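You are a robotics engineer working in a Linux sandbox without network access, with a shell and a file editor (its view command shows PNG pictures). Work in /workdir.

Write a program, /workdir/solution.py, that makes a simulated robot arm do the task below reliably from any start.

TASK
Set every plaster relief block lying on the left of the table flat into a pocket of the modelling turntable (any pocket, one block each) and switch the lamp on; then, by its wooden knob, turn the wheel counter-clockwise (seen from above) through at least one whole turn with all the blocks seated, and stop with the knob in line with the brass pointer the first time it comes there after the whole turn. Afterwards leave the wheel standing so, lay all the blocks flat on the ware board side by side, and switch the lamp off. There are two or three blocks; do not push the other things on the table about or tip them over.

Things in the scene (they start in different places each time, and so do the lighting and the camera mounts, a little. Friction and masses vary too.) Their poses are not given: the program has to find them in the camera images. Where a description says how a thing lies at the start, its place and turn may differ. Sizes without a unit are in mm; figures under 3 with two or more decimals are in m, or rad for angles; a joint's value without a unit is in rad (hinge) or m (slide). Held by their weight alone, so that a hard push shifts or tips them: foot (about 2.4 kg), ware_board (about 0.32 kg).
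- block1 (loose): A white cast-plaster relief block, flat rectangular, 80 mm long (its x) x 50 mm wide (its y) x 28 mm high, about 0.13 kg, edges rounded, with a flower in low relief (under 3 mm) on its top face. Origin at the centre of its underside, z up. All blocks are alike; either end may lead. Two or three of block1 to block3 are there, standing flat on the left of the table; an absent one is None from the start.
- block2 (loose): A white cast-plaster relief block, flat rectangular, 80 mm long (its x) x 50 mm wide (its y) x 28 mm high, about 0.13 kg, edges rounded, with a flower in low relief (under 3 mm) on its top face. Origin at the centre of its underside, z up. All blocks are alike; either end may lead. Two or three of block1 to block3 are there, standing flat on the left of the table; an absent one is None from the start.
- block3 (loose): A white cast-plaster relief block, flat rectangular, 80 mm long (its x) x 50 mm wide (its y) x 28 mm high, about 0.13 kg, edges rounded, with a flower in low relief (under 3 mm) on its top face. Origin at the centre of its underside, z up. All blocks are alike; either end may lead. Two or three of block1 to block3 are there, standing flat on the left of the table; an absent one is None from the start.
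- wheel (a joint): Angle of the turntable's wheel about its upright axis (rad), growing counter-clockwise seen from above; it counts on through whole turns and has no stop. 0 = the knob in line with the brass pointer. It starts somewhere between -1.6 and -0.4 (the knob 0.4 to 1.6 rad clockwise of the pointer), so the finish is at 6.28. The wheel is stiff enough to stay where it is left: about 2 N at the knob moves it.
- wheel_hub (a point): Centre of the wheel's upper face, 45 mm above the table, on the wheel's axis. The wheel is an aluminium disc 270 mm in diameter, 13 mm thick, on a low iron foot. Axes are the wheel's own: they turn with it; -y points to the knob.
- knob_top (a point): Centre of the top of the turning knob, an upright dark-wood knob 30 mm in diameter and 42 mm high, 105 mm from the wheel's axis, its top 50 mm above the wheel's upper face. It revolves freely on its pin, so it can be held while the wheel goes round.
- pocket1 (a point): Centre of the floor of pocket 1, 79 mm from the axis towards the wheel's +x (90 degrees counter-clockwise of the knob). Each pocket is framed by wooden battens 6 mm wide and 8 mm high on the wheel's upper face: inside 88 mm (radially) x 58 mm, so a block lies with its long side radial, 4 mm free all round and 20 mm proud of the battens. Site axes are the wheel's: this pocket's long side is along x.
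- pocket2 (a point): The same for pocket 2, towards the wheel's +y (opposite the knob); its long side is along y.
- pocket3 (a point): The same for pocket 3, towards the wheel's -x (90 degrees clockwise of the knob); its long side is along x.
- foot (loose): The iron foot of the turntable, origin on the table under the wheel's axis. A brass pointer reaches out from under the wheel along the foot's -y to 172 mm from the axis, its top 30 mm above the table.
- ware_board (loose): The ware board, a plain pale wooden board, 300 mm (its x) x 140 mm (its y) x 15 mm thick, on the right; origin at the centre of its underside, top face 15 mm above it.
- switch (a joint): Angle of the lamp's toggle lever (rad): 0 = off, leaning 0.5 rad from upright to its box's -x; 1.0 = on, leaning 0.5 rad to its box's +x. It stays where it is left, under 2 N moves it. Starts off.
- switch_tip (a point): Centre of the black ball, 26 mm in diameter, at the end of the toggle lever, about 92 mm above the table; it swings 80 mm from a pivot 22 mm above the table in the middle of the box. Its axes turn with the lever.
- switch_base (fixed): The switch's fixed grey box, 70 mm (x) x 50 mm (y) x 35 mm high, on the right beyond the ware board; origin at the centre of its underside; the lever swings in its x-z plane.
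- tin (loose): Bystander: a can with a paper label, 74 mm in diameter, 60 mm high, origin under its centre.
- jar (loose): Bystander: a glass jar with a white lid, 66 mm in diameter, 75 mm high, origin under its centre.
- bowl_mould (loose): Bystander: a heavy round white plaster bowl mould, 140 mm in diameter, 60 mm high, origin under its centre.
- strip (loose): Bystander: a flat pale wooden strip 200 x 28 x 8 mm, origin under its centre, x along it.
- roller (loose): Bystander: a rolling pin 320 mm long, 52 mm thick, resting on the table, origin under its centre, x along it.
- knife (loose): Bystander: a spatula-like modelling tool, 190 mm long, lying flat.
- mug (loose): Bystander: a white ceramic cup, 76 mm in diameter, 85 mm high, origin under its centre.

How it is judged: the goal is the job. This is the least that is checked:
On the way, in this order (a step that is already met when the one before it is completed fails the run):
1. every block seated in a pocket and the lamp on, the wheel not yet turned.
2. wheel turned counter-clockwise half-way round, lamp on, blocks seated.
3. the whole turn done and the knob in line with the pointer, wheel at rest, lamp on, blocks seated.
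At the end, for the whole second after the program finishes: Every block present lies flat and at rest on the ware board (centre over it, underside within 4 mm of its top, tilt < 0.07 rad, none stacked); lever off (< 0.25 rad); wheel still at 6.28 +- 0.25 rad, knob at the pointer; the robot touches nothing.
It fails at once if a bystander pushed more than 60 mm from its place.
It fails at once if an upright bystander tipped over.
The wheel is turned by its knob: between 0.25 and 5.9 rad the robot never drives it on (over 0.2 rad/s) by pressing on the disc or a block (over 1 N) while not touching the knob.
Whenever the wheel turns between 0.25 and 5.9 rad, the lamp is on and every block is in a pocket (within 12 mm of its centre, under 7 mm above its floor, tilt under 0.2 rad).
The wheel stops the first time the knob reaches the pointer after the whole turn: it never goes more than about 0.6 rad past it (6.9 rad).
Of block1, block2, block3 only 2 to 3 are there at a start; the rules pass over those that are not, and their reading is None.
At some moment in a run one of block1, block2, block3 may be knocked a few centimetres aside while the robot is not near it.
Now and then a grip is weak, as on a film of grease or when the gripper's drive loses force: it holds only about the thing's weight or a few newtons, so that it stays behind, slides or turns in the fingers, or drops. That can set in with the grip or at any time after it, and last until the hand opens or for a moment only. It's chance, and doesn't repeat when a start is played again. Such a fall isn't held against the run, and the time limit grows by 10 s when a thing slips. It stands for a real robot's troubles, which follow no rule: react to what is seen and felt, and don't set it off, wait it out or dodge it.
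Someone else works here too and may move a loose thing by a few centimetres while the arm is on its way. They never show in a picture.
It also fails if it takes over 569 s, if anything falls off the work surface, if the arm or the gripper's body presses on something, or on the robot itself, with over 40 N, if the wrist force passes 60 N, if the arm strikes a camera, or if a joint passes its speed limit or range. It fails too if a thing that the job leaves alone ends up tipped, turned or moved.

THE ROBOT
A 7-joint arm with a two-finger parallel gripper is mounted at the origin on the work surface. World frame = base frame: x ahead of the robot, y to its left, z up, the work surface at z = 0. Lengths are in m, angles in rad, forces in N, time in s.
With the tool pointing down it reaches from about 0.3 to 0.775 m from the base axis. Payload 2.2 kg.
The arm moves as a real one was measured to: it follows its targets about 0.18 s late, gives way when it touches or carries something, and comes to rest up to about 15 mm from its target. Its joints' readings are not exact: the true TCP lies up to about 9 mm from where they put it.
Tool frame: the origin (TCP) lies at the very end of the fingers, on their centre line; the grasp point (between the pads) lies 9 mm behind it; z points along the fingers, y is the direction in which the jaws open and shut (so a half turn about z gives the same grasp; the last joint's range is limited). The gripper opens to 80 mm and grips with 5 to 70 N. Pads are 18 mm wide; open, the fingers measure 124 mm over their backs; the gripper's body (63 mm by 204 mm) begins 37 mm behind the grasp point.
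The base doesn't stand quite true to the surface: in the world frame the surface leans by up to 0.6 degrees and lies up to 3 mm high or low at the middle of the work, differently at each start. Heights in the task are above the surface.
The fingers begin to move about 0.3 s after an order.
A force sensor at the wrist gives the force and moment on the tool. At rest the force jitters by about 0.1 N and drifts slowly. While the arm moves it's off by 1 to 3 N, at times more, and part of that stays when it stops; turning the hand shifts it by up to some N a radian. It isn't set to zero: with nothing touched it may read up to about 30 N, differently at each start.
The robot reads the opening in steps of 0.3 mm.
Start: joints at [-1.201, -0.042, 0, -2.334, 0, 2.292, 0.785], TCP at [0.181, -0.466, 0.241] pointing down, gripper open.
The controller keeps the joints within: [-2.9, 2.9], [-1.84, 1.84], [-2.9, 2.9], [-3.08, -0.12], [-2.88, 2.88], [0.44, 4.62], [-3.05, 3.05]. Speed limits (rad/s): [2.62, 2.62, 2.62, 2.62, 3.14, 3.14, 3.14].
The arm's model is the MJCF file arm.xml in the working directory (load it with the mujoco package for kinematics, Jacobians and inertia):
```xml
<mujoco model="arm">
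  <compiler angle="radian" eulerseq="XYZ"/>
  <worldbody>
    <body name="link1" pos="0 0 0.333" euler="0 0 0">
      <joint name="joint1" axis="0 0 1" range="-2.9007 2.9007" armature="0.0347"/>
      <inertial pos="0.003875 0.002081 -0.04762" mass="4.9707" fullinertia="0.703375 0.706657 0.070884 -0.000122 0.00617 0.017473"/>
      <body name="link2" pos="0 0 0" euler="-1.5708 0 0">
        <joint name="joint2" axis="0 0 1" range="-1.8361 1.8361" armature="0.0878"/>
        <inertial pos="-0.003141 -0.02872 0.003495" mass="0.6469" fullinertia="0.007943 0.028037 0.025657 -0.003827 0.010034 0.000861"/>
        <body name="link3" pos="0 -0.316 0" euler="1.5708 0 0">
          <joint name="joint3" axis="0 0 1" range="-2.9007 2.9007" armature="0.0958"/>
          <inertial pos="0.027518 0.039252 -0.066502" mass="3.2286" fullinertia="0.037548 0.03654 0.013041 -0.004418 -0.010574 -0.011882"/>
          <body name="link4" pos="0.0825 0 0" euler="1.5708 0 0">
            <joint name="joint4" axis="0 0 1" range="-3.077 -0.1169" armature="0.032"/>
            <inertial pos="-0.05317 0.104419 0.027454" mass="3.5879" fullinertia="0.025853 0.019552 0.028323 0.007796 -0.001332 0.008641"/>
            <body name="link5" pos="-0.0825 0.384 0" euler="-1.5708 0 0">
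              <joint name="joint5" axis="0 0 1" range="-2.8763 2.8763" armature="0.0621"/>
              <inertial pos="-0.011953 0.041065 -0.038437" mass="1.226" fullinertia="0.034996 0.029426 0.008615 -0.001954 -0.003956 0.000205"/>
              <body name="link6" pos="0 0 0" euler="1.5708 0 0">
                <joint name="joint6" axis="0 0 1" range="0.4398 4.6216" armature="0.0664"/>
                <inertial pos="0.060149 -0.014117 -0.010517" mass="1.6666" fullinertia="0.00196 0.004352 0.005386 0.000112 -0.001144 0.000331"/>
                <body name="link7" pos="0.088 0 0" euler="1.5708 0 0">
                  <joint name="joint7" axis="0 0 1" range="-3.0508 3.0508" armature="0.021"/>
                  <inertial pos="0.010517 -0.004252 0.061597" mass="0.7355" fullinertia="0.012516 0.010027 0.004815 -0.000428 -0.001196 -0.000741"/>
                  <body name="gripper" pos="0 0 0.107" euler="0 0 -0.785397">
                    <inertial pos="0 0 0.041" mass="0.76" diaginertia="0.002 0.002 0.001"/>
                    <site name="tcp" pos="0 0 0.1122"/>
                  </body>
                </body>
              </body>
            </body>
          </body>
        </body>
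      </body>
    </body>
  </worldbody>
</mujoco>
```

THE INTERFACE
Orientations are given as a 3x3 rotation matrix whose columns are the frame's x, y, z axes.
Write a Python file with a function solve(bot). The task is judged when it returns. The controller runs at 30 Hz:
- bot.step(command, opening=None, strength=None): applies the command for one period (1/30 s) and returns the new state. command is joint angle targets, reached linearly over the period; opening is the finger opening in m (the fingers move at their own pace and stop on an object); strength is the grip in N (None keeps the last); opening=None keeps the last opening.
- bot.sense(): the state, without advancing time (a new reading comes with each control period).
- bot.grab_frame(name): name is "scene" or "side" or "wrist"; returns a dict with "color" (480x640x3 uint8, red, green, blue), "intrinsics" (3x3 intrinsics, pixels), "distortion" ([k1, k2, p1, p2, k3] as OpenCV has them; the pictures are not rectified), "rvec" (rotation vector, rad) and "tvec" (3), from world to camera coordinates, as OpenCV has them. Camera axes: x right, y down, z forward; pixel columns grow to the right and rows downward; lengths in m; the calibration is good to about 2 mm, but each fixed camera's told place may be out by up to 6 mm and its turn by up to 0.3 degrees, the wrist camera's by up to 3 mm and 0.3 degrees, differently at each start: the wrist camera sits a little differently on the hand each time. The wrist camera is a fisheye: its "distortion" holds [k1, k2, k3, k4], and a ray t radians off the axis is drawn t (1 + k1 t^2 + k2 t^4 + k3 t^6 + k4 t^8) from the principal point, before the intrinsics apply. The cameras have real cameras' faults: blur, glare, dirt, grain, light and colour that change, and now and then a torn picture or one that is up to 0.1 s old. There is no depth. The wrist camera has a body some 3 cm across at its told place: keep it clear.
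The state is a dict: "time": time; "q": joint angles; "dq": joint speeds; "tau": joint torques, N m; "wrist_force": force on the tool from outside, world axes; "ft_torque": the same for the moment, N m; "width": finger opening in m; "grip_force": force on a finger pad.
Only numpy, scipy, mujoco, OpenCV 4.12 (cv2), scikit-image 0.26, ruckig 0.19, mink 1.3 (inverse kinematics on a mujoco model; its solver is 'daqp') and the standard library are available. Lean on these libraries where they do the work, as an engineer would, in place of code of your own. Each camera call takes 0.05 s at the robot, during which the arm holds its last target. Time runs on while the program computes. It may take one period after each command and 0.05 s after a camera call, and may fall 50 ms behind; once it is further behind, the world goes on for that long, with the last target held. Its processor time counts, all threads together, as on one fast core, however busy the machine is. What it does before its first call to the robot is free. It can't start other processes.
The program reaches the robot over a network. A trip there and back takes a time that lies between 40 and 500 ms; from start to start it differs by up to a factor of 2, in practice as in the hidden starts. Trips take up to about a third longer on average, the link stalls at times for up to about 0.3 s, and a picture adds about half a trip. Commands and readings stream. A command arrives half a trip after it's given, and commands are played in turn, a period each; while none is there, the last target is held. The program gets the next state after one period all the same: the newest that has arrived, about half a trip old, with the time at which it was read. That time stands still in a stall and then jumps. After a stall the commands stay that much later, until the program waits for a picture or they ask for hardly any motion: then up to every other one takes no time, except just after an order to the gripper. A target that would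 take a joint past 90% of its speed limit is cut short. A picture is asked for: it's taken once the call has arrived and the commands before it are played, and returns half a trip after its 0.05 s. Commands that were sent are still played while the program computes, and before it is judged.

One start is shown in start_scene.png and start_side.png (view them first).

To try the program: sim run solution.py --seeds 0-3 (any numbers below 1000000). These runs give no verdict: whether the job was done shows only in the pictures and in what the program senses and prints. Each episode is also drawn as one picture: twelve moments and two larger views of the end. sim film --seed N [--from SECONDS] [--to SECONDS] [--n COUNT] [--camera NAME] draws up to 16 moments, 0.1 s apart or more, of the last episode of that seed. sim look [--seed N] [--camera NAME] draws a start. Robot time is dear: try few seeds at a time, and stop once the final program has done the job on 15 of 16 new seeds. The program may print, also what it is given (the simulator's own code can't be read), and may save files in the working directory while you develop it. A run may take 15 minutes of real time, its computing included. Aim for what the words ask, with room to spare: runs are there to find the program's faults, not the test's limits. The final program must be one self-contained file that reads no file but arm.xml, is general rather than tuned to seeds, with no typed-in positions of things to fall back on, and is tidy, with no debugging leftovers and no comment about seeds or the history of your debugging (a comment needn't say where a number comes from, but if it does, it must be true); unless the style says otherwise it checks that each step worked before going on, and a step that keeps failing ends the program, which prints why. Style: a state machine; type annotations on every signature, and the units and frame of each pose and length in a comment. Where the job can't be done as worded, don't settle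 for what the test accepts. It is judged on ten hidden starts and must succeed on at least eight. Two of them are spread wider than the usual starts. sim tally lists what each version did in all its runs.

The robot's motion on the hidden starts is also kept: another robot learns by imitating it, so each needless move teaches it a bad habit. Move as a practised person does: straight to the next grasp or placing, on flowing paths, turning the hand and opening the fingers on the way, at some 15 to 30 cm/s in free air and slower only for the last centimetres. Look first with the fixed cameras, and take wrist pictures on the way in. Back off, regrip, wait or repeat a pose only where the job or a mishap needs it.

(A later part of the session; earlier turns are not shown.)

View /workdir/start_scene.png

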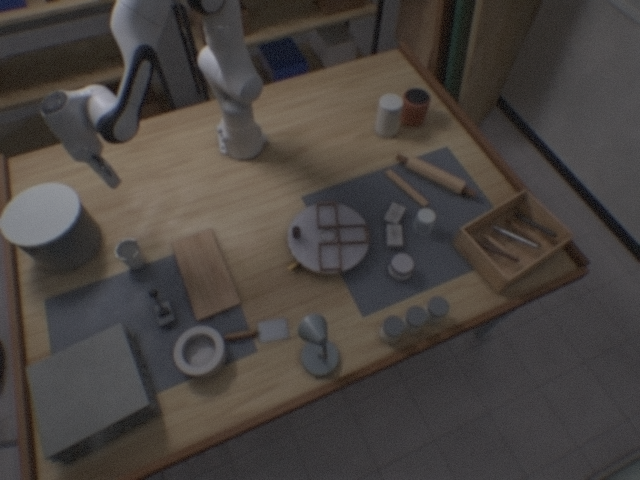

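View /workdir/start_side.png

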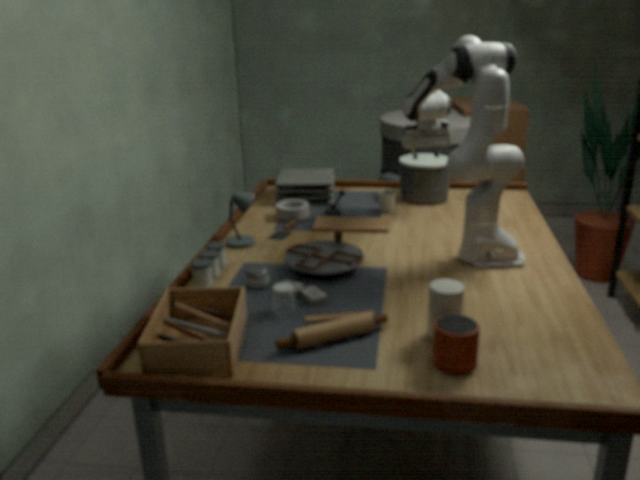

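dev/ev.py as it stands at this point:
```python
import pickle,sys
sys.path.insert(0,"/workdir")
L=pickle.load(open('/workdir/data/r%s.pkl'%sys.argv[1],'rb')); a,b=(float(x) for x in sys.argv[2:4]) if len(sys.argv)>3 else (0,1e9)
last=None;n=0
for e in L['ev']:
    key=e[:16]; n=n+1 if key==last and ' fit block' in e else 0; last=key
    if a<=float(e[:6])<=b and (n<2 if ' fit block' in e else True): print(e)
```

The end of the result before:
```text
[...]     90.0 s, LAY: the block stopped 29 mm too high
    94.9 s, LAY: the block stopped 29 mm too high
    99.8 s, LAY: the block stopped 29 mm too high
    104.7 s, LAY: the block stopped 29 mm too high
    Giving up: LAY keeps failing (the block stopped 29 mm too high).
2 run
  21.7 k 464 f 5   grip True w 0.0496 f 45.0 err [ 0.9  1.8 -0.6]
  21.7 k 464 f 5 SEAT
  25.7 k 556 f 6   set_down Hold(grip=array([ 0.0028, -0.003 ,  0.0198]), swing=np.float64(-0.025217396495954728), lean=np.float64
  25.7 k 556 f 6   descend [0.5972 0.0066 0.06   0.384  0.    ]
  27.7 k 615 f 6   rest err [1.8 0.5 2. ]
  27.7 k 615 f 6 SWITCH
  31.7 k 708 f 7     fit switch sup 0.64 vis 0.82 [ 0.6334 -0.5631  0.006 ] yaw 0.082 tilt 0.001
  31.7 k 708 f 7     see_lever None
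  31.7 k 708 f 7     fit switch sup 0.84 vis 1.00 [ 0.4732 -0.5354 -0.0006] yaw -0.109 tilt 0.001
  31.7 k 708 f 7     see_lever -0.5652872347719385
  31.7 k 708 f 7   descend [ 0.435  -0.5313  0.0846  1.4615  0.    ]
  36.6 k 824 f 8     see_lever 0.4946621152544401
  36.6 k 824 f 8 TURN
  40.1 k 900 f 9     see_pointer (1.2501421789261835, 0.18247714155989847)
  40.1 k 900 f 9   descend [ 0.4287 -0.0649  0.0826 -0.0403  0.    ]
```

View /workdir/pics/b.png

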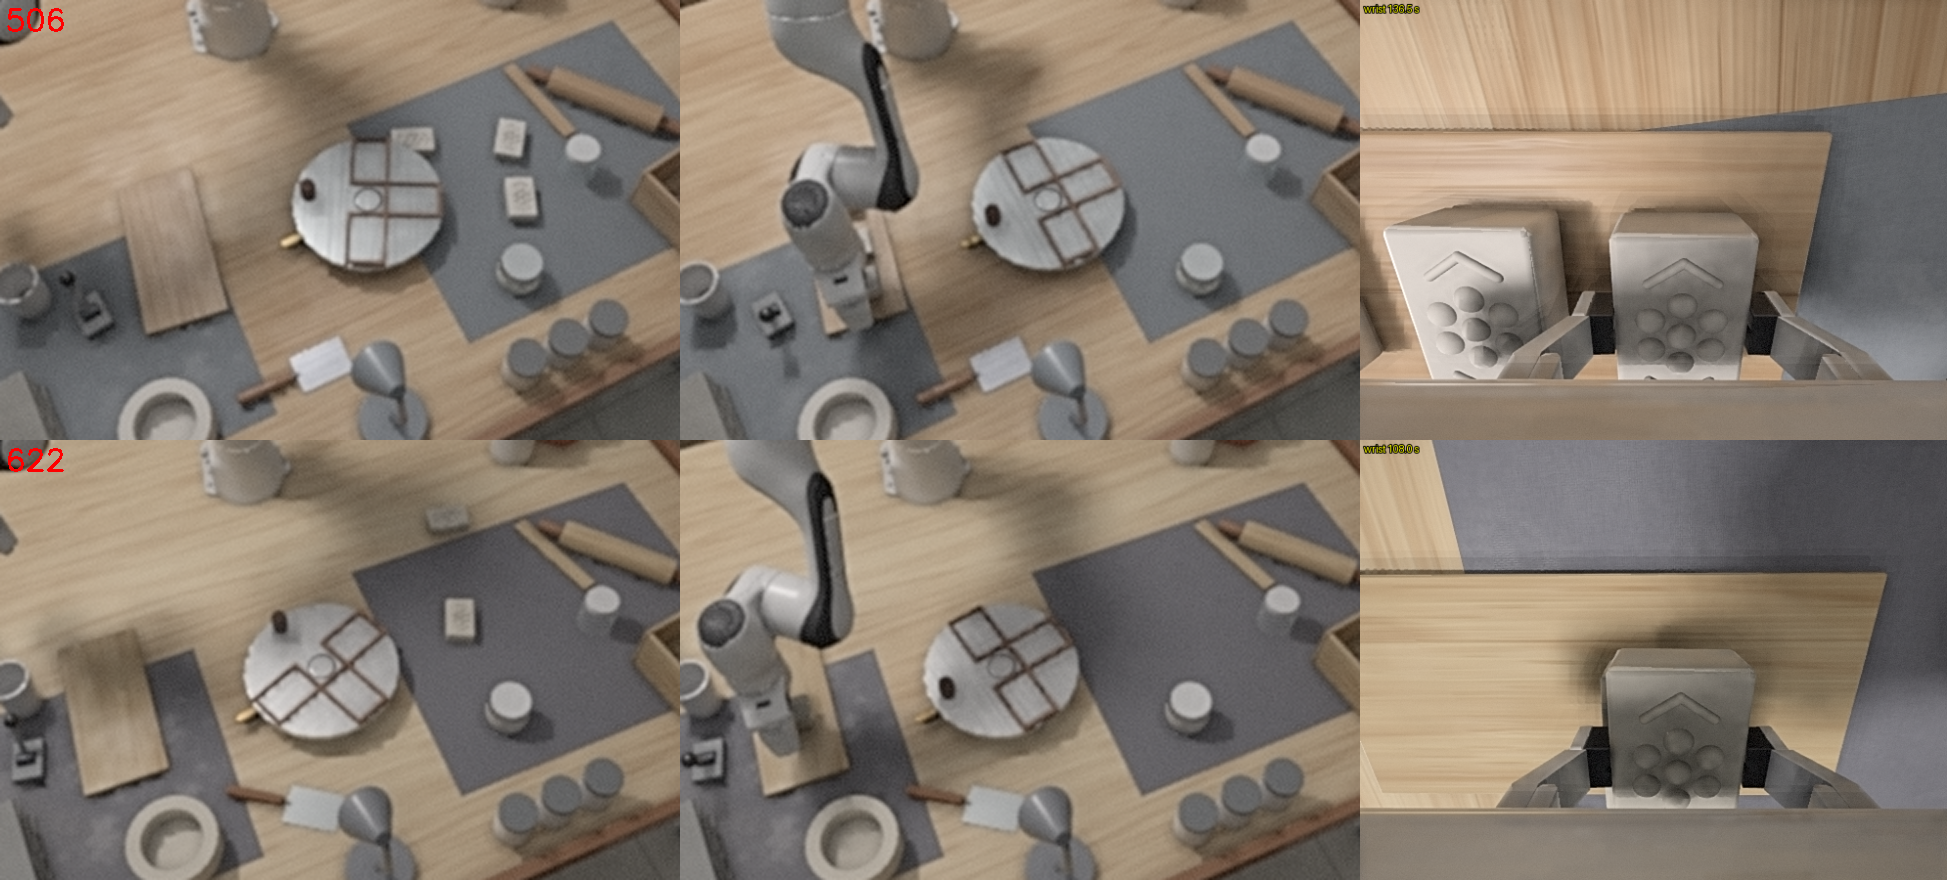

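```bash
cd /workdir/dev; cat p4_job.py
```

```bash
cd /workdir/dev; cat p2_find.py
```

```bash
cd /workdir/dev; cat p1_head.py; cat ev.py show.py
```

```bash
cd /workdir/dev; cat p3_arm.py; python ev.py 506 85 125; python ev.py 622 40 95
```

```text

# ----------------------------------------------------------------------------- state machine

class State(Enum):
    """The steps of the job."""
    SURVEY = auto()  # find everything with the fixed cameras
    PICK = auto()    # take the next block
    PUSH = auto()    # slide a hemmed-in block to where the fingers fit round it
    SEAT = auto()    # set the held block into a pocket
    SWITCH = auto()  # throw the lamp's lever
    TURN = auto()    # turn the wheel by its knob until the knob is at the pointer
    LAY = auto()     # lay the held block on the ware board
    SEARCH = auto()  # find a block that is not where it was
    REVIEW = auto()  # last look at the finished job
    DONE = auto()


class Place(Enum):
    """Where a block is."""
    LOOSE = auto()
    HAND = auto()
    POCKET = auto()
    BOARD = auto()


class StepFailed(Exception):
    """A step did not work; the message says why and `retry` is the state that tries again."""

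    def __init__(self, reason: str, retry: State | None = None) -> None:
        super().__init__(reason)
        self.retry = retry


class NotSeen(StepFailed):
    """A wrist picture did not show what it should; the next one is taken from elsewhere."""


@dataclass(eq=False)
class Block:
    """What is known about one block."""
    pose: Pose                  # centre of the underside, world
    place: Place = Place.LOOSE
    pocket: int | None = None
    confirmed: bool = False     # seen by the wrist camera
    checked: bool = False       # seen from close by to lie where it should
    urgent: bool = False        # dropped or out of place: to be dealt with before the others


@dataclass
class Job:
    """What is known about the table, and one method per state."""
    arm: Arm
    wheel: Pose = field(default_factory=lambda: np.eye(4))   # hub, world
    board: Pose = field(default_factory=lambda: np.eye(4))   # centre of the underside, world
    switches: list[Pose] = field(default_factory=list)       # box underside, world; likeliest first
    uprights: dict[tuple[float, float], Pose] = field(default_factory=dict)  # by (radius, height)
    blocks: list[Block] = field(default_factory=list)
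    current: Block | None = None
    hold: Hold | None = None                 # of the current block, once it is in the hand
    stroke: tuple[Hand, Hand] | None = None  # start and end of the push that is to free it
    aligned: bool = False       # the survey has been shifted into the wrist camera's frame
    lamp_on: bool = False
    lean: float | None = None   # rad: the lever from upright, once the wrist camera has seen it
    angle: float | None = None  # rad: knob past the pointer, counted through whole turns
    turned: bool = False
    reviewed: bool = False
    unseen: int = 0             # wrist pictures in a row that did not show what they should
    failures: dict[tuple, int] = field(default_factory=dict)  # by state, half of the job and block

    MAX_FAILURES = 6  # of one step on one block

    def run(self) -> None:
        """Step through the states until the job is done or a step keeps failing."""
        steps = {State.SURVEY: self.survey, State.PICK: self.pick, State.PUSH: self.push,
                 State.SEAT: self.seat, State.SWITCH: self.switch, State.TURN: self.turn,
                 State.LAY: self.lay, State.SEARCH: self.search, State.REVIEW: self.review}
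        state = State.SURVEY
        while state is not State.DONE:
            try:
                state, self.unseen = steps[state]() or self.next_state(), 0
            except StepFailed as failure:
                self.unseen = self.unseen + 1 if isinstance(failure, NotSeen) else 0
                key = state, self.turned, self.current
                self.failures[key] = self.failures.get(key, 0) + 1
                print(f"{self.arm.state['time']:.1f} s, {state.name}: {failure}")
                if self.failures[key] >= self.MAX_FAILURES:
                    print(f"Giving up: {state.name} keeps failing ({failure}).")
                    return
                state = failure.retry or self.next_state()
        print(f"Job done after {self.arm.state['time']:.1f} s.")

    def next_state(self) -> State:
        """What is left to do, in the task's order."""
        if self.waiting():
            return State.PICK
        self.current = None
        if self.lamp_on == self.turned:
            return State.SWITCH
        return State.REVIEW if self.turned else State.TURN

    # What is where.

    def waiting(self) -> list[Block]:
        """The blocks that still have to be moved, or checked, in this half of the job."""
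        goal = Place.BOARD if self.turned else Place.POCKET
        return [b for b in self.blocks if b.place is not goal]

    def obstacles(self, without: Block | None = None) -> Array:
        """Points (m, world) on the tops of the known things."""
        wheel = np.vstack([disc([0, 0, 0], WHEEL_RADIUS), pocket_frames(BATTEN_WIDTH, 0.012),
                           disc([0, -KNOB_ORBIT, KNOB_HEIGHT], KNOB_RADIUS)])
        if without is not None and without.place is Place.POCKET:  # its own battens pass under the pads
            wheel = wheel[wheel[:, 2] > BATTEN_HEIGHT]
        lever = np.vstack([circle(ball_centre(lean) + [0, 0, BALL_RADIUS], BALL_RADIUS, 0.01)
                           for lean in (-LEVER_LEAN, 0.0, LEVER_LEAN)])
        things = [(self.wheel, wheel), (self.switches[0], lever)]
        top = np.vstack([rectangle(BLOCK - inset, BLOCK[2] + 0.001, 0.006) for inset in (0.0, 0.024, 0.046)])
        things += [(pose, disc([0, 0, height], radius)) for (radius, height), pose in self.uprights.items()]
        things += [(b.pose, top) for b in self.blocks if b is not without and b.place is not Place.HAND]
        return np.vstack([apply(pose, outline[:, :3]) for pose, outline in things])

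    def table_z(self) -> float:
        """Height (m, world) of the table as the arm finds it."""
        return float(self.wheel[2, 3] - WHEEL_TOP)

    def note_pocket(self, block: Block, eye: Array) -> None:
        """Tell whether a block just seen from `eye` (m, world) is seated, and in which pocket.

        One picture gives a block's distance poorly, so its place is judged at the pockets' height.
        """
        pose = at_height(block.pose, self.wheel[2, 3], eye)
        block.place, block.pocket = Place.LOOSE, None
        for index in range(3):
            inside = np.linalg.inv(pocket_pose(self.wheel, index)) @ pose
            if (np.abs(inside[:2, 3]).max() < 0.0065 and abs(wrap(yaw_of(inside), np.pi)) < 0.13
                    and tilt_of(inside) < 0.07 and abs(block.pose[2, 3] - pose[2, 3]) < 0.025):
                block.pose, block.place, block.pocket, block.urgent = pose, Place.POCKET, index, False

    def on_board(self, pose: Pose) -> bool:
        """Whether a block at `pose` lies flat on the ware board."""
        outline = apply(np.linalg.inv(self.board) @ pose, rectangle(BLOCK, 0.0, 0.01)[:, :3])
        return bool(np.all(np.abs(outline[:, :2]) < BOARD[:2] / 2 + 0.005) and tilt_of(pose) < 0.1
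                    and abs(outline[:, 2].mean() - BOARD[2]) < 0.012)

    def update_wheel(self, pose: Pose) -> None:
        """Take a new hub pose; the knob's count and the seated blocks go with it."""
        if self.angle is not None:
            self.angle += wrap(yaw_of(pose) - yaw_of(self.wheel))
        for block in self.blocks:
            if block.place is Place.POCKET:
                block.pose = pose @ np.linalg.inv(self.wheel) @ block.pose
        self.wheel = pose

    def find_wheel(self, view: View, turn: float = 0.3) -> bool:
        """Update the wheel's pose from a wrist picture if it has turned by less than `turn` (rad)."""
        bare = view.without([apply(b.pose, BLOCK_CORNERS) for b in self.blocks if b.place is Place.POCKET])
        seen = see_wheel(bare, self.wheel, 0.06, turn)
        if seen is not None:
            self.update_wheel(seen)
        return seen is not None

    def find_pointer(self, view: View, angles: Array) -> bool:
        """Update the knob's angle past the pointer from a wrist picture if it is among `angles` (rad)."""
        score, pointer = see_pointer(view, self.wheel, yaw_of(self.wheel) - angles)
        if found := score > 0.38:
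            self.angle = yaw_of(self.wheel) - pointer
        return found

    def find_block(self, view: View, block: Block, reach: float) -> bool:
        """Update a block's pose from a wrist picture if it is within `reach` (m) of where it was."""
        def off(pose: Pose, known: Block) -> float:
            return apart(at_height(pose, known.pose[2, 3], view.eye), known.pose)

        others = [b for b in self.blocks if b is not block and b.place is not Place.HAND]
        for pose in see_blocks(view, block.pose, reach, 2 if reach < 0.1 else 5):
            if all(off(pose, other) > min(0.04, off(pose, block)) for other in others):
                block.pose, block.confirmed = pose, True
                return True
        return False

    def look_around(self, view: View, block: Block, expected: Pose) -> None:
        """Update the things that stand around the block about to be grasped."""
        if not self.aligned:  # a large offset means that the block was moved, not that the survey is off
            offset = block.pose[:3, 3] - expected[:3, 3]
            shift = make_pose(offset if apart(block.pose, expected) < 0.018 else offset * [0, 0, 1])
            self.wheel = shift @ self.wheel
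            self.uprights = {size: shift @ pose for size, pose in self.uprights.items()}
            for other in self.blocks:
                other.pose = other.pose if other.confirmed else shift @ other.pose
            self.aligned = True
        if block.place is Place.POCKET:
            return
        for size, pose in self.uprights.items():
            if apart(pose, block.pose) < 0.18 and (seen := see_upright(view, pose, size)) is not None:
                self.uprights[size] = seen
        for other in self.blocks:
            if other is not block and other.place is Place.LOOSE and apart(other.pose, block.pose) < 0.13:
                self.find_block(view, other, 0.055)
        if apart(block.pose, self.wheel) < WHEEL_RADIUS + 0.07:
            self.find_wheel(view, 0.15)

    def check_seats(self, view: View) -> None:
        """Mark the blocks that a wrist picture of the whole wheel does not show seated."""
        for block in self.blocks:
            if not block.checked:
                block.pose = pocket_pose(self.wheel, block.pocket)
                block.place, block.urgent = Place.LOOSE, True
                if self.find_block(view, block, 0.055):
                    self.note_pocket(block, view.eye)

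    # Moves, and the choices behind them.

    def vantage(self, hand: Hand) -> Hand:
        """`hand`, or after pictures that showed too little, a new place near it: out of the glare."""
        hand = hand.copy()
        if self.unseen:
            hand[:3] += 0.035 * heading(hand[3] + np.pi + 2.2 * (self.unseen - 1)) + [0, 0, 0.02]
        hand[:2] *= min(1.0, ARM_REACH / np.linalg.norm(hand[:2]))
        return hand

    def route_to(self, goal: Hand, hanging: float = 0.0) -> list[Leg]:
        """Legs from the hand's pose to `goal`, with a held thing reaching `hanging` m below the TCP."""
        return route(self.arm.hand, goal, self.obstacles(), hanging)

    def travel(self, goal: Hand, opening: float) -> None:
        """Take the empty hand to `goal` over whatever is in the way, opening to `opening` (m)."""
        self.arm.move(self.route_to(goal), opening=opening)

    def carry(self, goal: Hand) -> None:
        """Take the held block to `goal`, watching that it does not slip out."""
        arm, block = self.arm, self.current

        def lost() -> bool:
            if arm.holds(BLOCK[1]):
                block.pose = arm.tool() @ self.hold.pose
            return not arm.holds(BLOCK[1])

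        hanging = GRASP_HEIGHT + 0.003 + 0.6 * abs(self.hold.grip[0])  # held near an end it may droop
        if not arm.move(self.route_to(goal, hanging), lost):
            self.dropped()

    def dropped(self) -> None:
        """Note that the current block has left the hand and should lie about below where it did."""
        block = self.current
        z = self.table_z()
        if apart(block.pose, self.wheel) < WHEEL_RADIUS:
            z += WHEEL_TOP
        elif np.all(np.abs(apply(np.linalg.inv(self.board), block.pose[:3, 3])[:2]) < BOARD[:2] / 2):
            z += BOARD[2]
        block.pose = make_pose([*block.pose[:2, 3], z], yaw_of(block.pose))
        block.place, block.urgent = Place.LOOSE, True
        self.arm.load = np.zeros(3)
        raise StepFailed("the block slipped out of the fingers", State.PICK)

    def descend(self, goal: Hand, slow: float, opening: float | None = None) -> bool:
        """Come down to `goal`, slowly for the last `slow` m; False if something pushed back on the way."""
        arm = self.arm
        height = arm.hand[2] - goal[2]
        if np.linalg.norm(goal[:2] - arm.hand[:2]) < height:
            legs = [Leg(backed_off(goal, height))]
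        else:
            legs = self.route_to(backed_off(goal, 0.05))[:-1]
        legs[-1].blend = float(np.clip(0.5 * (legs[-1].goal[2] - goal[2]) - 0.02, 0.004, 0.07))
        legs.append(Leg(goal, slow=slow))
        return arm.move(legs, arm.pushed, opening)

    def knob_yaw(self, yaw: float) -> float:
        """The hand's yaw (rad) for the knob, coming from `yaw`: its long body across the line to the base."""
        bearing = float(np.arctan2(self.wheel[1, 3], self.wheel[0, 3]))
        farthest = self.wheel[:3, 3] + KNOB_ORBIT * heading(bearing)
        return min((bearing, bearing + np.pi),
                   key=lambda y: self.turning_cost(np.array([*farthest, y, 0.0]), yaw))

    def turning_cost(self, hand: Hand, yaw: float) -> float:
        """Cost of bringing the hand from `yaw` (rad) to `hand`: the turn, and sticking out too far."""
        return 0.3 * abs(hand[3] - yaw) + 60 * overreach(hand)

    def carry_pose(self, block: Block, target: Pose, yaw: float) -> tuple[float, Hand]:
        """Cost and hand pose that put a centrally held block at `target`, coming from `yaw` (rad)."""
        obstacles = self.obstacles(block)
        obstacles = obstacles[obstacles[:, 2] > target[2, 3] + GRASP_HEIGHT]
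        hands = [np.array([*target[:2, 3], target[2, 3] + GRASP_HEIGHT, y, 0.0])
                 for y in yaw_choices(target[:3, 3], yaw_of(target))]
        return min(((self.turning_cost(h, yaw) + 350 * max(0.0, ROOM - room_around(h, 0.062, obstacles)), h)
                    for h in hands), key=lambda option: option[0])

    def free_pocket(self, block: Block, yaw: float) -> tuple[float, Hand, int]:
        """Cost, hand pose and index of the handiest empty pocket for a block held at `yaw` (rad)."""
        taken = {b.pocket for b in self.blocks if b.place is Place.POCKET}
< truncated lines 290-344 >
...s the held block's pose in the hand, and then hides it."""
        arm = self.arm
        view = arm.look(holding=True)
        if not arm.holds(BLOCK[1]):  # it fell somewhere between the last reading on the way and here
            self.current.pose[:2, 3] = (self.current.pose[:2, 3] + arm.hand[:2]) / 2
            self.dropped()
        self.hold = see_held_block(view, arm.tool(), self.hold) or self.hold
        self.current.pose = arm.tool() @ self.hold.pose
        view.hide(apply(self.current.pose, BLOCK_CORNERS))
        return view

    def set_down(self, target: Pose, slack: float) -> None:
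        """Lower the held block onto `target`, feel that it got to within `slack` (m), and let go."""
        arm, block = self.arm, self.current
        goal = np.array([0.0, 0.0, 0.0, arm.hand[3] + wrap(yaw_of(target) - arm.hand[3], np.pi), 0.0])
        held, swing = tool_pose(goal) @ self.hold.pose, self.hold.swing
        lowest = apply(held, rectangle(BLOCK - 0.006, 0.0, 0.01)[:, :3])[:, 2].min()
        goal[:3] = target[:3, 3] - [held[0, 3], held[1, 3], lowest + 0.0015]
        goal[:3] += np.sign(swing) * (1 - np.cos(swing)) * BLOCK[0] / 2 * heading(goal[3])  # it tips flat

        self.descend(goal, 0.016)
        arm.hold(1.5, lambda: arm.at_rest() and arm.tool()[2, 3] < goal[2] + slack)
        block.pose = arm.tool() @ self.hold.pose
        if not arm.holds(BLOCK[1]):
            self.dropped()
        short = arm.tool()[2, 3] - goal[2]
        if short > slack:
            raise StepFailed(f"the block stopped {short * 1000:.0f} mm too high",
                             State.LAY if self.turned else State.SEAT)
        arm.release(0.063)
        block.pose, block.urgent = target, False

    def lead_knob(self, turn: float, yaw: float) -> View:
        """Grip the knob with the hand at `yaw` (rad), lead it round by `turn` (rad), look, and let go.

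        The path's centre follows the felt one: a few newtons across the path can shift the foot.
        """
        arm, sense, orbit = self.arm, np.sign(turn), Orbit(self.wheel[:3, 3])
        hub = self.wheel[:3, 3].copy()  # m, world: the centre of the path
        yaws = yaw_of(self.wheel) + sense * profile(abs(turn) * KNOB_ORBIT, KNOB_SPEED) / KNOB_ORBIT
        path = np.array([[*(knob_top(make_pose(hub, y)) - [0, 0, 0.016]), yaw, 0.0] for y in yaws])

        def lost() -> bool:
            if arm.holds(KNOB_WIDTH, 0.004):
                orbit.update(tcp := arm.tool()[:3, 3])
                x, y = tcp[:2] - orbit.centre
                self.update_wheel(make_pose([*orbit.centre, hub[2]], np.arctan2(y, x) + np.pi / 2))
            return not arm.holds(KNOB_WIDTH, 0.004)

        def drive(index: int) -> None:
            shift = 0.3 * (orbit.centre - hub[:2])
            hub[:2] += shift
            path[index:, :2] += shift
            arm.load = 1.5 * sense * heading(yaws[index])

        if not self.descend(path[0], 0.016, 0.052):
            raise StepFailed("the hand met something at the knob")
        kept = arm.grip(KNOB_GRIP, KNOB_WIDTH) and arm.follow(path, lost, drive)
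        arm.load = np.zeros(3)
        view = arm.look() if kept else None
        kept = kept and not lost()
        arm.release(0.068)
        if not kept:
            raise StepFailed("the knob slipped out of the fingers")
        view.hide(apply(self.wheel, np.vstack([circle([0, -KNOB_ORBIT, z], KNOB_RADIUS + 0.003, 0.01)[:, :3]
                                               for z in (0.0, KNOB_HEIGHT)])))
        return view

    # The states.

    def survey(self) -> State | None:
        """Find the wheel, board, switch, jar, tin and blocks with the fixed cameras."""
        scene, side = self.arm.picture("scene", 2), self.arm.picture("side")
        wheel_score, self.wheel = survey_wheel(scene, half_table(0, 0.004))
        board_score, self.board = survey_board([scene, side], half_table(-1, 0.004))
        if wheel_score < 0.35 or board_score < 0.45:
            raise StepFailed("the wheel or the ware board was not found", State.SURVEY)
        self.switches = survey_switch(scene, side, self.board)
        scene.hide(apply(self.wheel, circle([0, 0, 0], WHEEL_RADIUS - 0.005, 0.01)[:, :3]))
        for size in (JAR, TIN):
            self.uprights[size] = survey_upright(scene, side, size)[1]
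            scene.hide(apply(self.uprights[size], circle([0, 0, size[1]], size[0], 0.01)[:, :3]))
        grid = half_table(1, 0.0025)
        found = survey_blocks(scene, grid, 0.0, in_reach(grid) & (grid.points[..., 1] > 0.08))
        if len(found) < 2:
            raise StepFailed("fewer than two blocks were found", State.SURVEY)
        self.blocks = [Block(pose) for pose in found[:3]]
        return None

    def pick(self) -> State | None:
        """Look at the handiest waiting block from above, then grasp it."""
        arm, plans = self.arm, {b: self.grasp_for(b) for b in self.waiting()}
        self.current = block = min(plans, key=lambda b: (
            plans[b].cost + 2 * np.linalg.norm(b.pose[:2, 3] - arm.hand[:2]) - 100 * b.urgent))
        self.travel(self.vantage(backed_off(plans[block].hand, 0.085)), plans[block].opening)

        view, expected = arm.look(), block.pose
        if block.place is Place.POCKET:
            self.find_wheel(view)
        if not (self.find_block(view, block, 0.07) or self.find_block(view := arm.look(), block, 0.07)):
            raise StepFailed("the block is not where it was", State.SEARCH)
        self.look_around(view, block, expected)
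        self.note_pocket(block, view.eye)
        grasp = self.grasp_for(block)
        askew = abs(wrap(yaw_of(block.pose) - yaw_of(self.board) - np.pi / 2, np.pi)) > 0.35
        if self.turned and self.on_board(block.pose) and not (askew and grasp.room > TIGHT):
            block.place = Place.BOARD
        block.checked = block not in self.waiting()
        if block.checked:
            return None

        on_table = block.pose[2, 3] < self.table_z() + 0.015
        if grasp.room < TIGHT:
            if any(self.grasp_for(b).room > TIGHT for b in self.waiting() if b is not block):
                block.urgent = False
                raise StepFailed("the block is hemmed in, so another goes first")
            self.stroke = plan_push(block.pose, self.obstacles(block), arm.hand[3], self.wheel)
            if on_table and self.stroke is not None:
                raise StepFailed("there is no room for the fingers round the block", State.PUSH)
            grasp = max(grasp, self.grasp_for(block, END_SLIDES), key=lambda g: g.room)
        self.take(block, grasp)
        if on_table:
            self.draw_from_under_wheel(block.pose)
        return State.LAY if self.turned else State.SEAT

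    def push(self) -> State | None:
        """Set the shut fingers down behind the hemmed-in block and push it clear."""
        start, end = self.stroke
        self.travel(backed_off(start, 0.07), 0.0)
        self.arm.hold(2.0, lambda: self.arm.holds(0.0))
        if not self.descend(start, 0.05):
            raise StepFailed("the hand met something behind the block")
        self.current.pose = make_pose(end[:3] - start[:3]) @ self.current.pose
        if not self.arm.move([Leg(end, slow=0.15)], self.arm.pushed):
            raise StepFailed("the block would not slide")
        return State.PICK

    def seat(self) -> State | None:
        """Carry the block over a pocket, see both in one picture, and lower it in."""
        arm = self.arm
        _, hand, index = self.free_pocket(self.current, arm.hand[3])
        held = tool_pose(hand) @ self.hold.pose
        hand[:2] += hand[:2] - held[:2, 3]
        self.carry(self.vantage(raised(hand, hand[2] + 0.05)))
        if not self.find_wheel(self.look_while_holding()):
            raise NotSeen("the pocket was not seen", State.SEAT)
        self.set_down(pocket_pose(self.wheel, index), 0.007)
        self.current.place, self.current.pocket = Place.POCKET, index
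        return None

    def switch(self) -> State | None:
        """Straddle the lever's ball, sweep it over to the other stop, and see that it stayed."""
        arm, box = self.arm, self.switches[0]
        end = -LEVER_LEAN if self.lamp_on else LEVER_LEAN
        yaw = min(yaw_choices(box[:3, 3], yaw_of(box) + np.pi / 2),
                  key=lambda y: abs(y - arm.hand[3]) + (0 if self.lamp_on else abs(y - self.knob_yaw(y))))

        def at_ball(lean: float) -> Hand:
            return np.array([*(apply(box, ball_centre(lean)) - [0, 0, 0.007]), yaw, 0.0])

        if self.lean is None:
            self.travel(self.vantage(backed_off(at_ball(-end), 0.07)), 0.044)
            view = arm.look()
            sightings = (see_switch(view, pose) for pose in self.switches if apart(pose, box) < 0.15)
            if (seen := next((pose for pose in sightings if pose is not None), None)) is None:
                if self.unseen:
                    self.switches.append(self.switches.pop(0))
                raise NotSeen("the switch was not seen")
            yaw += wrap(yaw_of(seen) - yaw_of(box))
            box, self.switches, self.lean = seen, [seen], -end
        if not self.descend(at_ball(self.lean), 0.012, 0.044):
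            raise StepFailed("the hand met something beside the lever")

        travel = max(0.01, abs(end - self.lean) * LEVER_LENGTH)
        shares = profile(travel, 0.1) / travel
        path = np.array([at_ball(self.lean + share * (end - self.lean)) for share in shares])
        slack = 0.022 - BALL_RADIUS + 0.002  # the pad has to come up to the ball, and the arm gives way
        path[:, :3] += np.outer(shares, np.sign(end) * slack * box[:3, 0])
        arm.follow(path)
        arm.move([Leg(backed_off(arm.hand, 0.055))])
        lean = see_lever(arm.look(), box)
        if lean is None:
            arm.move([Leg(arm.hand + [*(-0.03 * heading(yaw)[:2]), 0.02, 0.0, 0.0])])
            lean = see_lever(arm.look(), box)
        if lean is None:
            raise StepFailed("the lever's ball was not seen")
        self.lean = lean
        if abs(self.lean - end) > 0.15:
            raise StepFailed(f"the lever stopped at a lean of {self.lean:+.2f} rad")
        self.lamp_on, self.lean = not self.lamp_on, end
        return None

    def turn(self) -> State | None:
        """Check the loaded wheel from above, take the knob and lead it round to the pointer."""
        arm = self.arm
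        yaw = self.knob_yaw(arm.hand[3])
        past = -1.0 if self.angle is None else self.angle
        pointer_side = heading(yaw_of(self.wheel) - np.pi / 2 - past)
        over = self.wheel[:3, 3] + 0.045 * pointer_side + 0.02 * heading(yaw) + [0, 0, 0.2]
        self.travel(self.vantage(np.array([*over, yaw, 0.0])), 0.068)
        view = arm.look()
        if not self.find_wheel(view, 0.3 if self.angle is None and not self.unseen else 1.9):
            raise NotSeen("the wheel was not seen")
        self.check_seats(view)
        if self.waiting():
            raise StepFailed("a block is not seated in its pocket")
        if not self.find_pointer(view, past + np.arange(-1, 1, 0.01) * (0.8 if self.angle is None else 1.5)):
            raise NotSeen("the pointer was not seen")
        if abs(2 * np.pi - self.angle) > 0.06:
            view = self.lead_knob(2 * np.pi - self.angle, yaw)
            self.find_wheel(view)
            found = self.find_pointer(view, self.angle + np.arange(-0.9, 0.3, 0.01))
            if not found or abs(2 * np.pi - self.angle) > 0.08:
                raise StepFailed("the knob was not seen in line with the pointer")
        self.turned = True
        return None

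    def lay(self) -> State | None:
        """Carry the block over the ware board, look where there is room, and lay it there."""
        arm = self.arm
        hand = self.carry_pose(self.current, self.free_slot(self.current), arm.hand[3])[1]
        self.carry(self.vantage(raised(hand, hand[2] + 0.1)))
        view = self.look_while_holding()
        laid = [b for b in self.blocks if b.place is Place.BOARD]
        if not laid:
            self.board[2, 3] = (self.table_z() + self.switches[0][2, 3]) / 2
        seen = see_board(view.without([apply(b.pose, BLOCK_CORNERS) for b in laid]), self.board)
        if seen is None:
            raise NotSeen("the ware board was not seen", State.LAY)
        shift, self.board = seen @ np.linalg.inv(self.board), seen
        for other in laid:
            other.pose = shift @ other.pose
            if apart(other.pose, self.current.pose) < 0.12 and self.find_block(view, other, 0.055):
                other.pose = at_height(other.pose, self.board[2, 3] + BOARD[2], view.eye)
        self.set_down(self.free_slot(self.current), 0.012)
        self.current.place = Place.BOARD
        for other in laid:
            if not self.on_board(other.pose):
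                other.place, other.urgent = Place.LOOSE, True
        return None

    def search(self) -> State | None:
        """Find the current block again, with the wrist camera from higher up."""
        arm, block = self.arm, self.current
        block.place, block.urgent, last = Place.LOOSE, True, block.pose
        yaw = min(yaw_choices(last[:3, 3], arm.hand[3]), key=lambda y: abs(y - arm.hand[3]))
        self.travel(self.vantage(np.array([*last[:2, 3], self.table_z() + 0.2, yaw, 0.0])), 0.079)
        view = arm.look()
        for z in (self.table_z() + BOARD[2] / 2, self.wheel[2, 3] + BATTEN_HEIGHT / 2):
            block.pose = make_pose([*last[:2, 3], z])
            if self.find_block(view, block, 0.15):
                return State.PICK
        block.pose = last
        if not block.confirmed and len(self.blocks) > 2 and self.unseen >= 2:
            print("No block lies where the survey showed a third one.")
            self.blocks.remove(block)
            return None
        raise NotSeen("the block was not found", State.SEARCH)

    def review(self) -> State | None:
        """Stand clear, and see once with the scene camera that the blocks still lie on the board."""
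        arm = self.arm
        if arm.hand[2] < self.table_z() + 0.09:
            arm.move([Leg(backed_off(arm.hand, 0.07))])
        if self.reviewed:
            return State.DONE
        scene, self.reviewed = arm.picture("scene", 2), True
        board = survey_board([scene], Grid(self.board[:2, 3], np.array([0.06, 0.06]), 0.003))[1]
        grid = Grid(board[:2, 3], np.array([0.16, 0.12]), 0.0025)
        over_board = np.all(np.abs((grid.points - grid.centre) @ board[:2, :2]) < BOARD[:2] / 2, axis=2)
        found = [self.board @ np.linalg.inv(board) @ pose
                 for pose in survey_blocks(scene, grid, BOARD[2], over_board)]
        for block in self.blocks:
            if not any(apart(block.pose, pose) < 0.04 and self.on_board(pose) for pose in found):
                block.place = Place.LOOSE
        return None if self.waiting() else State.DONE


def solve(bot: Any) -> None:
    """Do the job on the robot `bot`."""
    Job(Arm(bot)).run()
```

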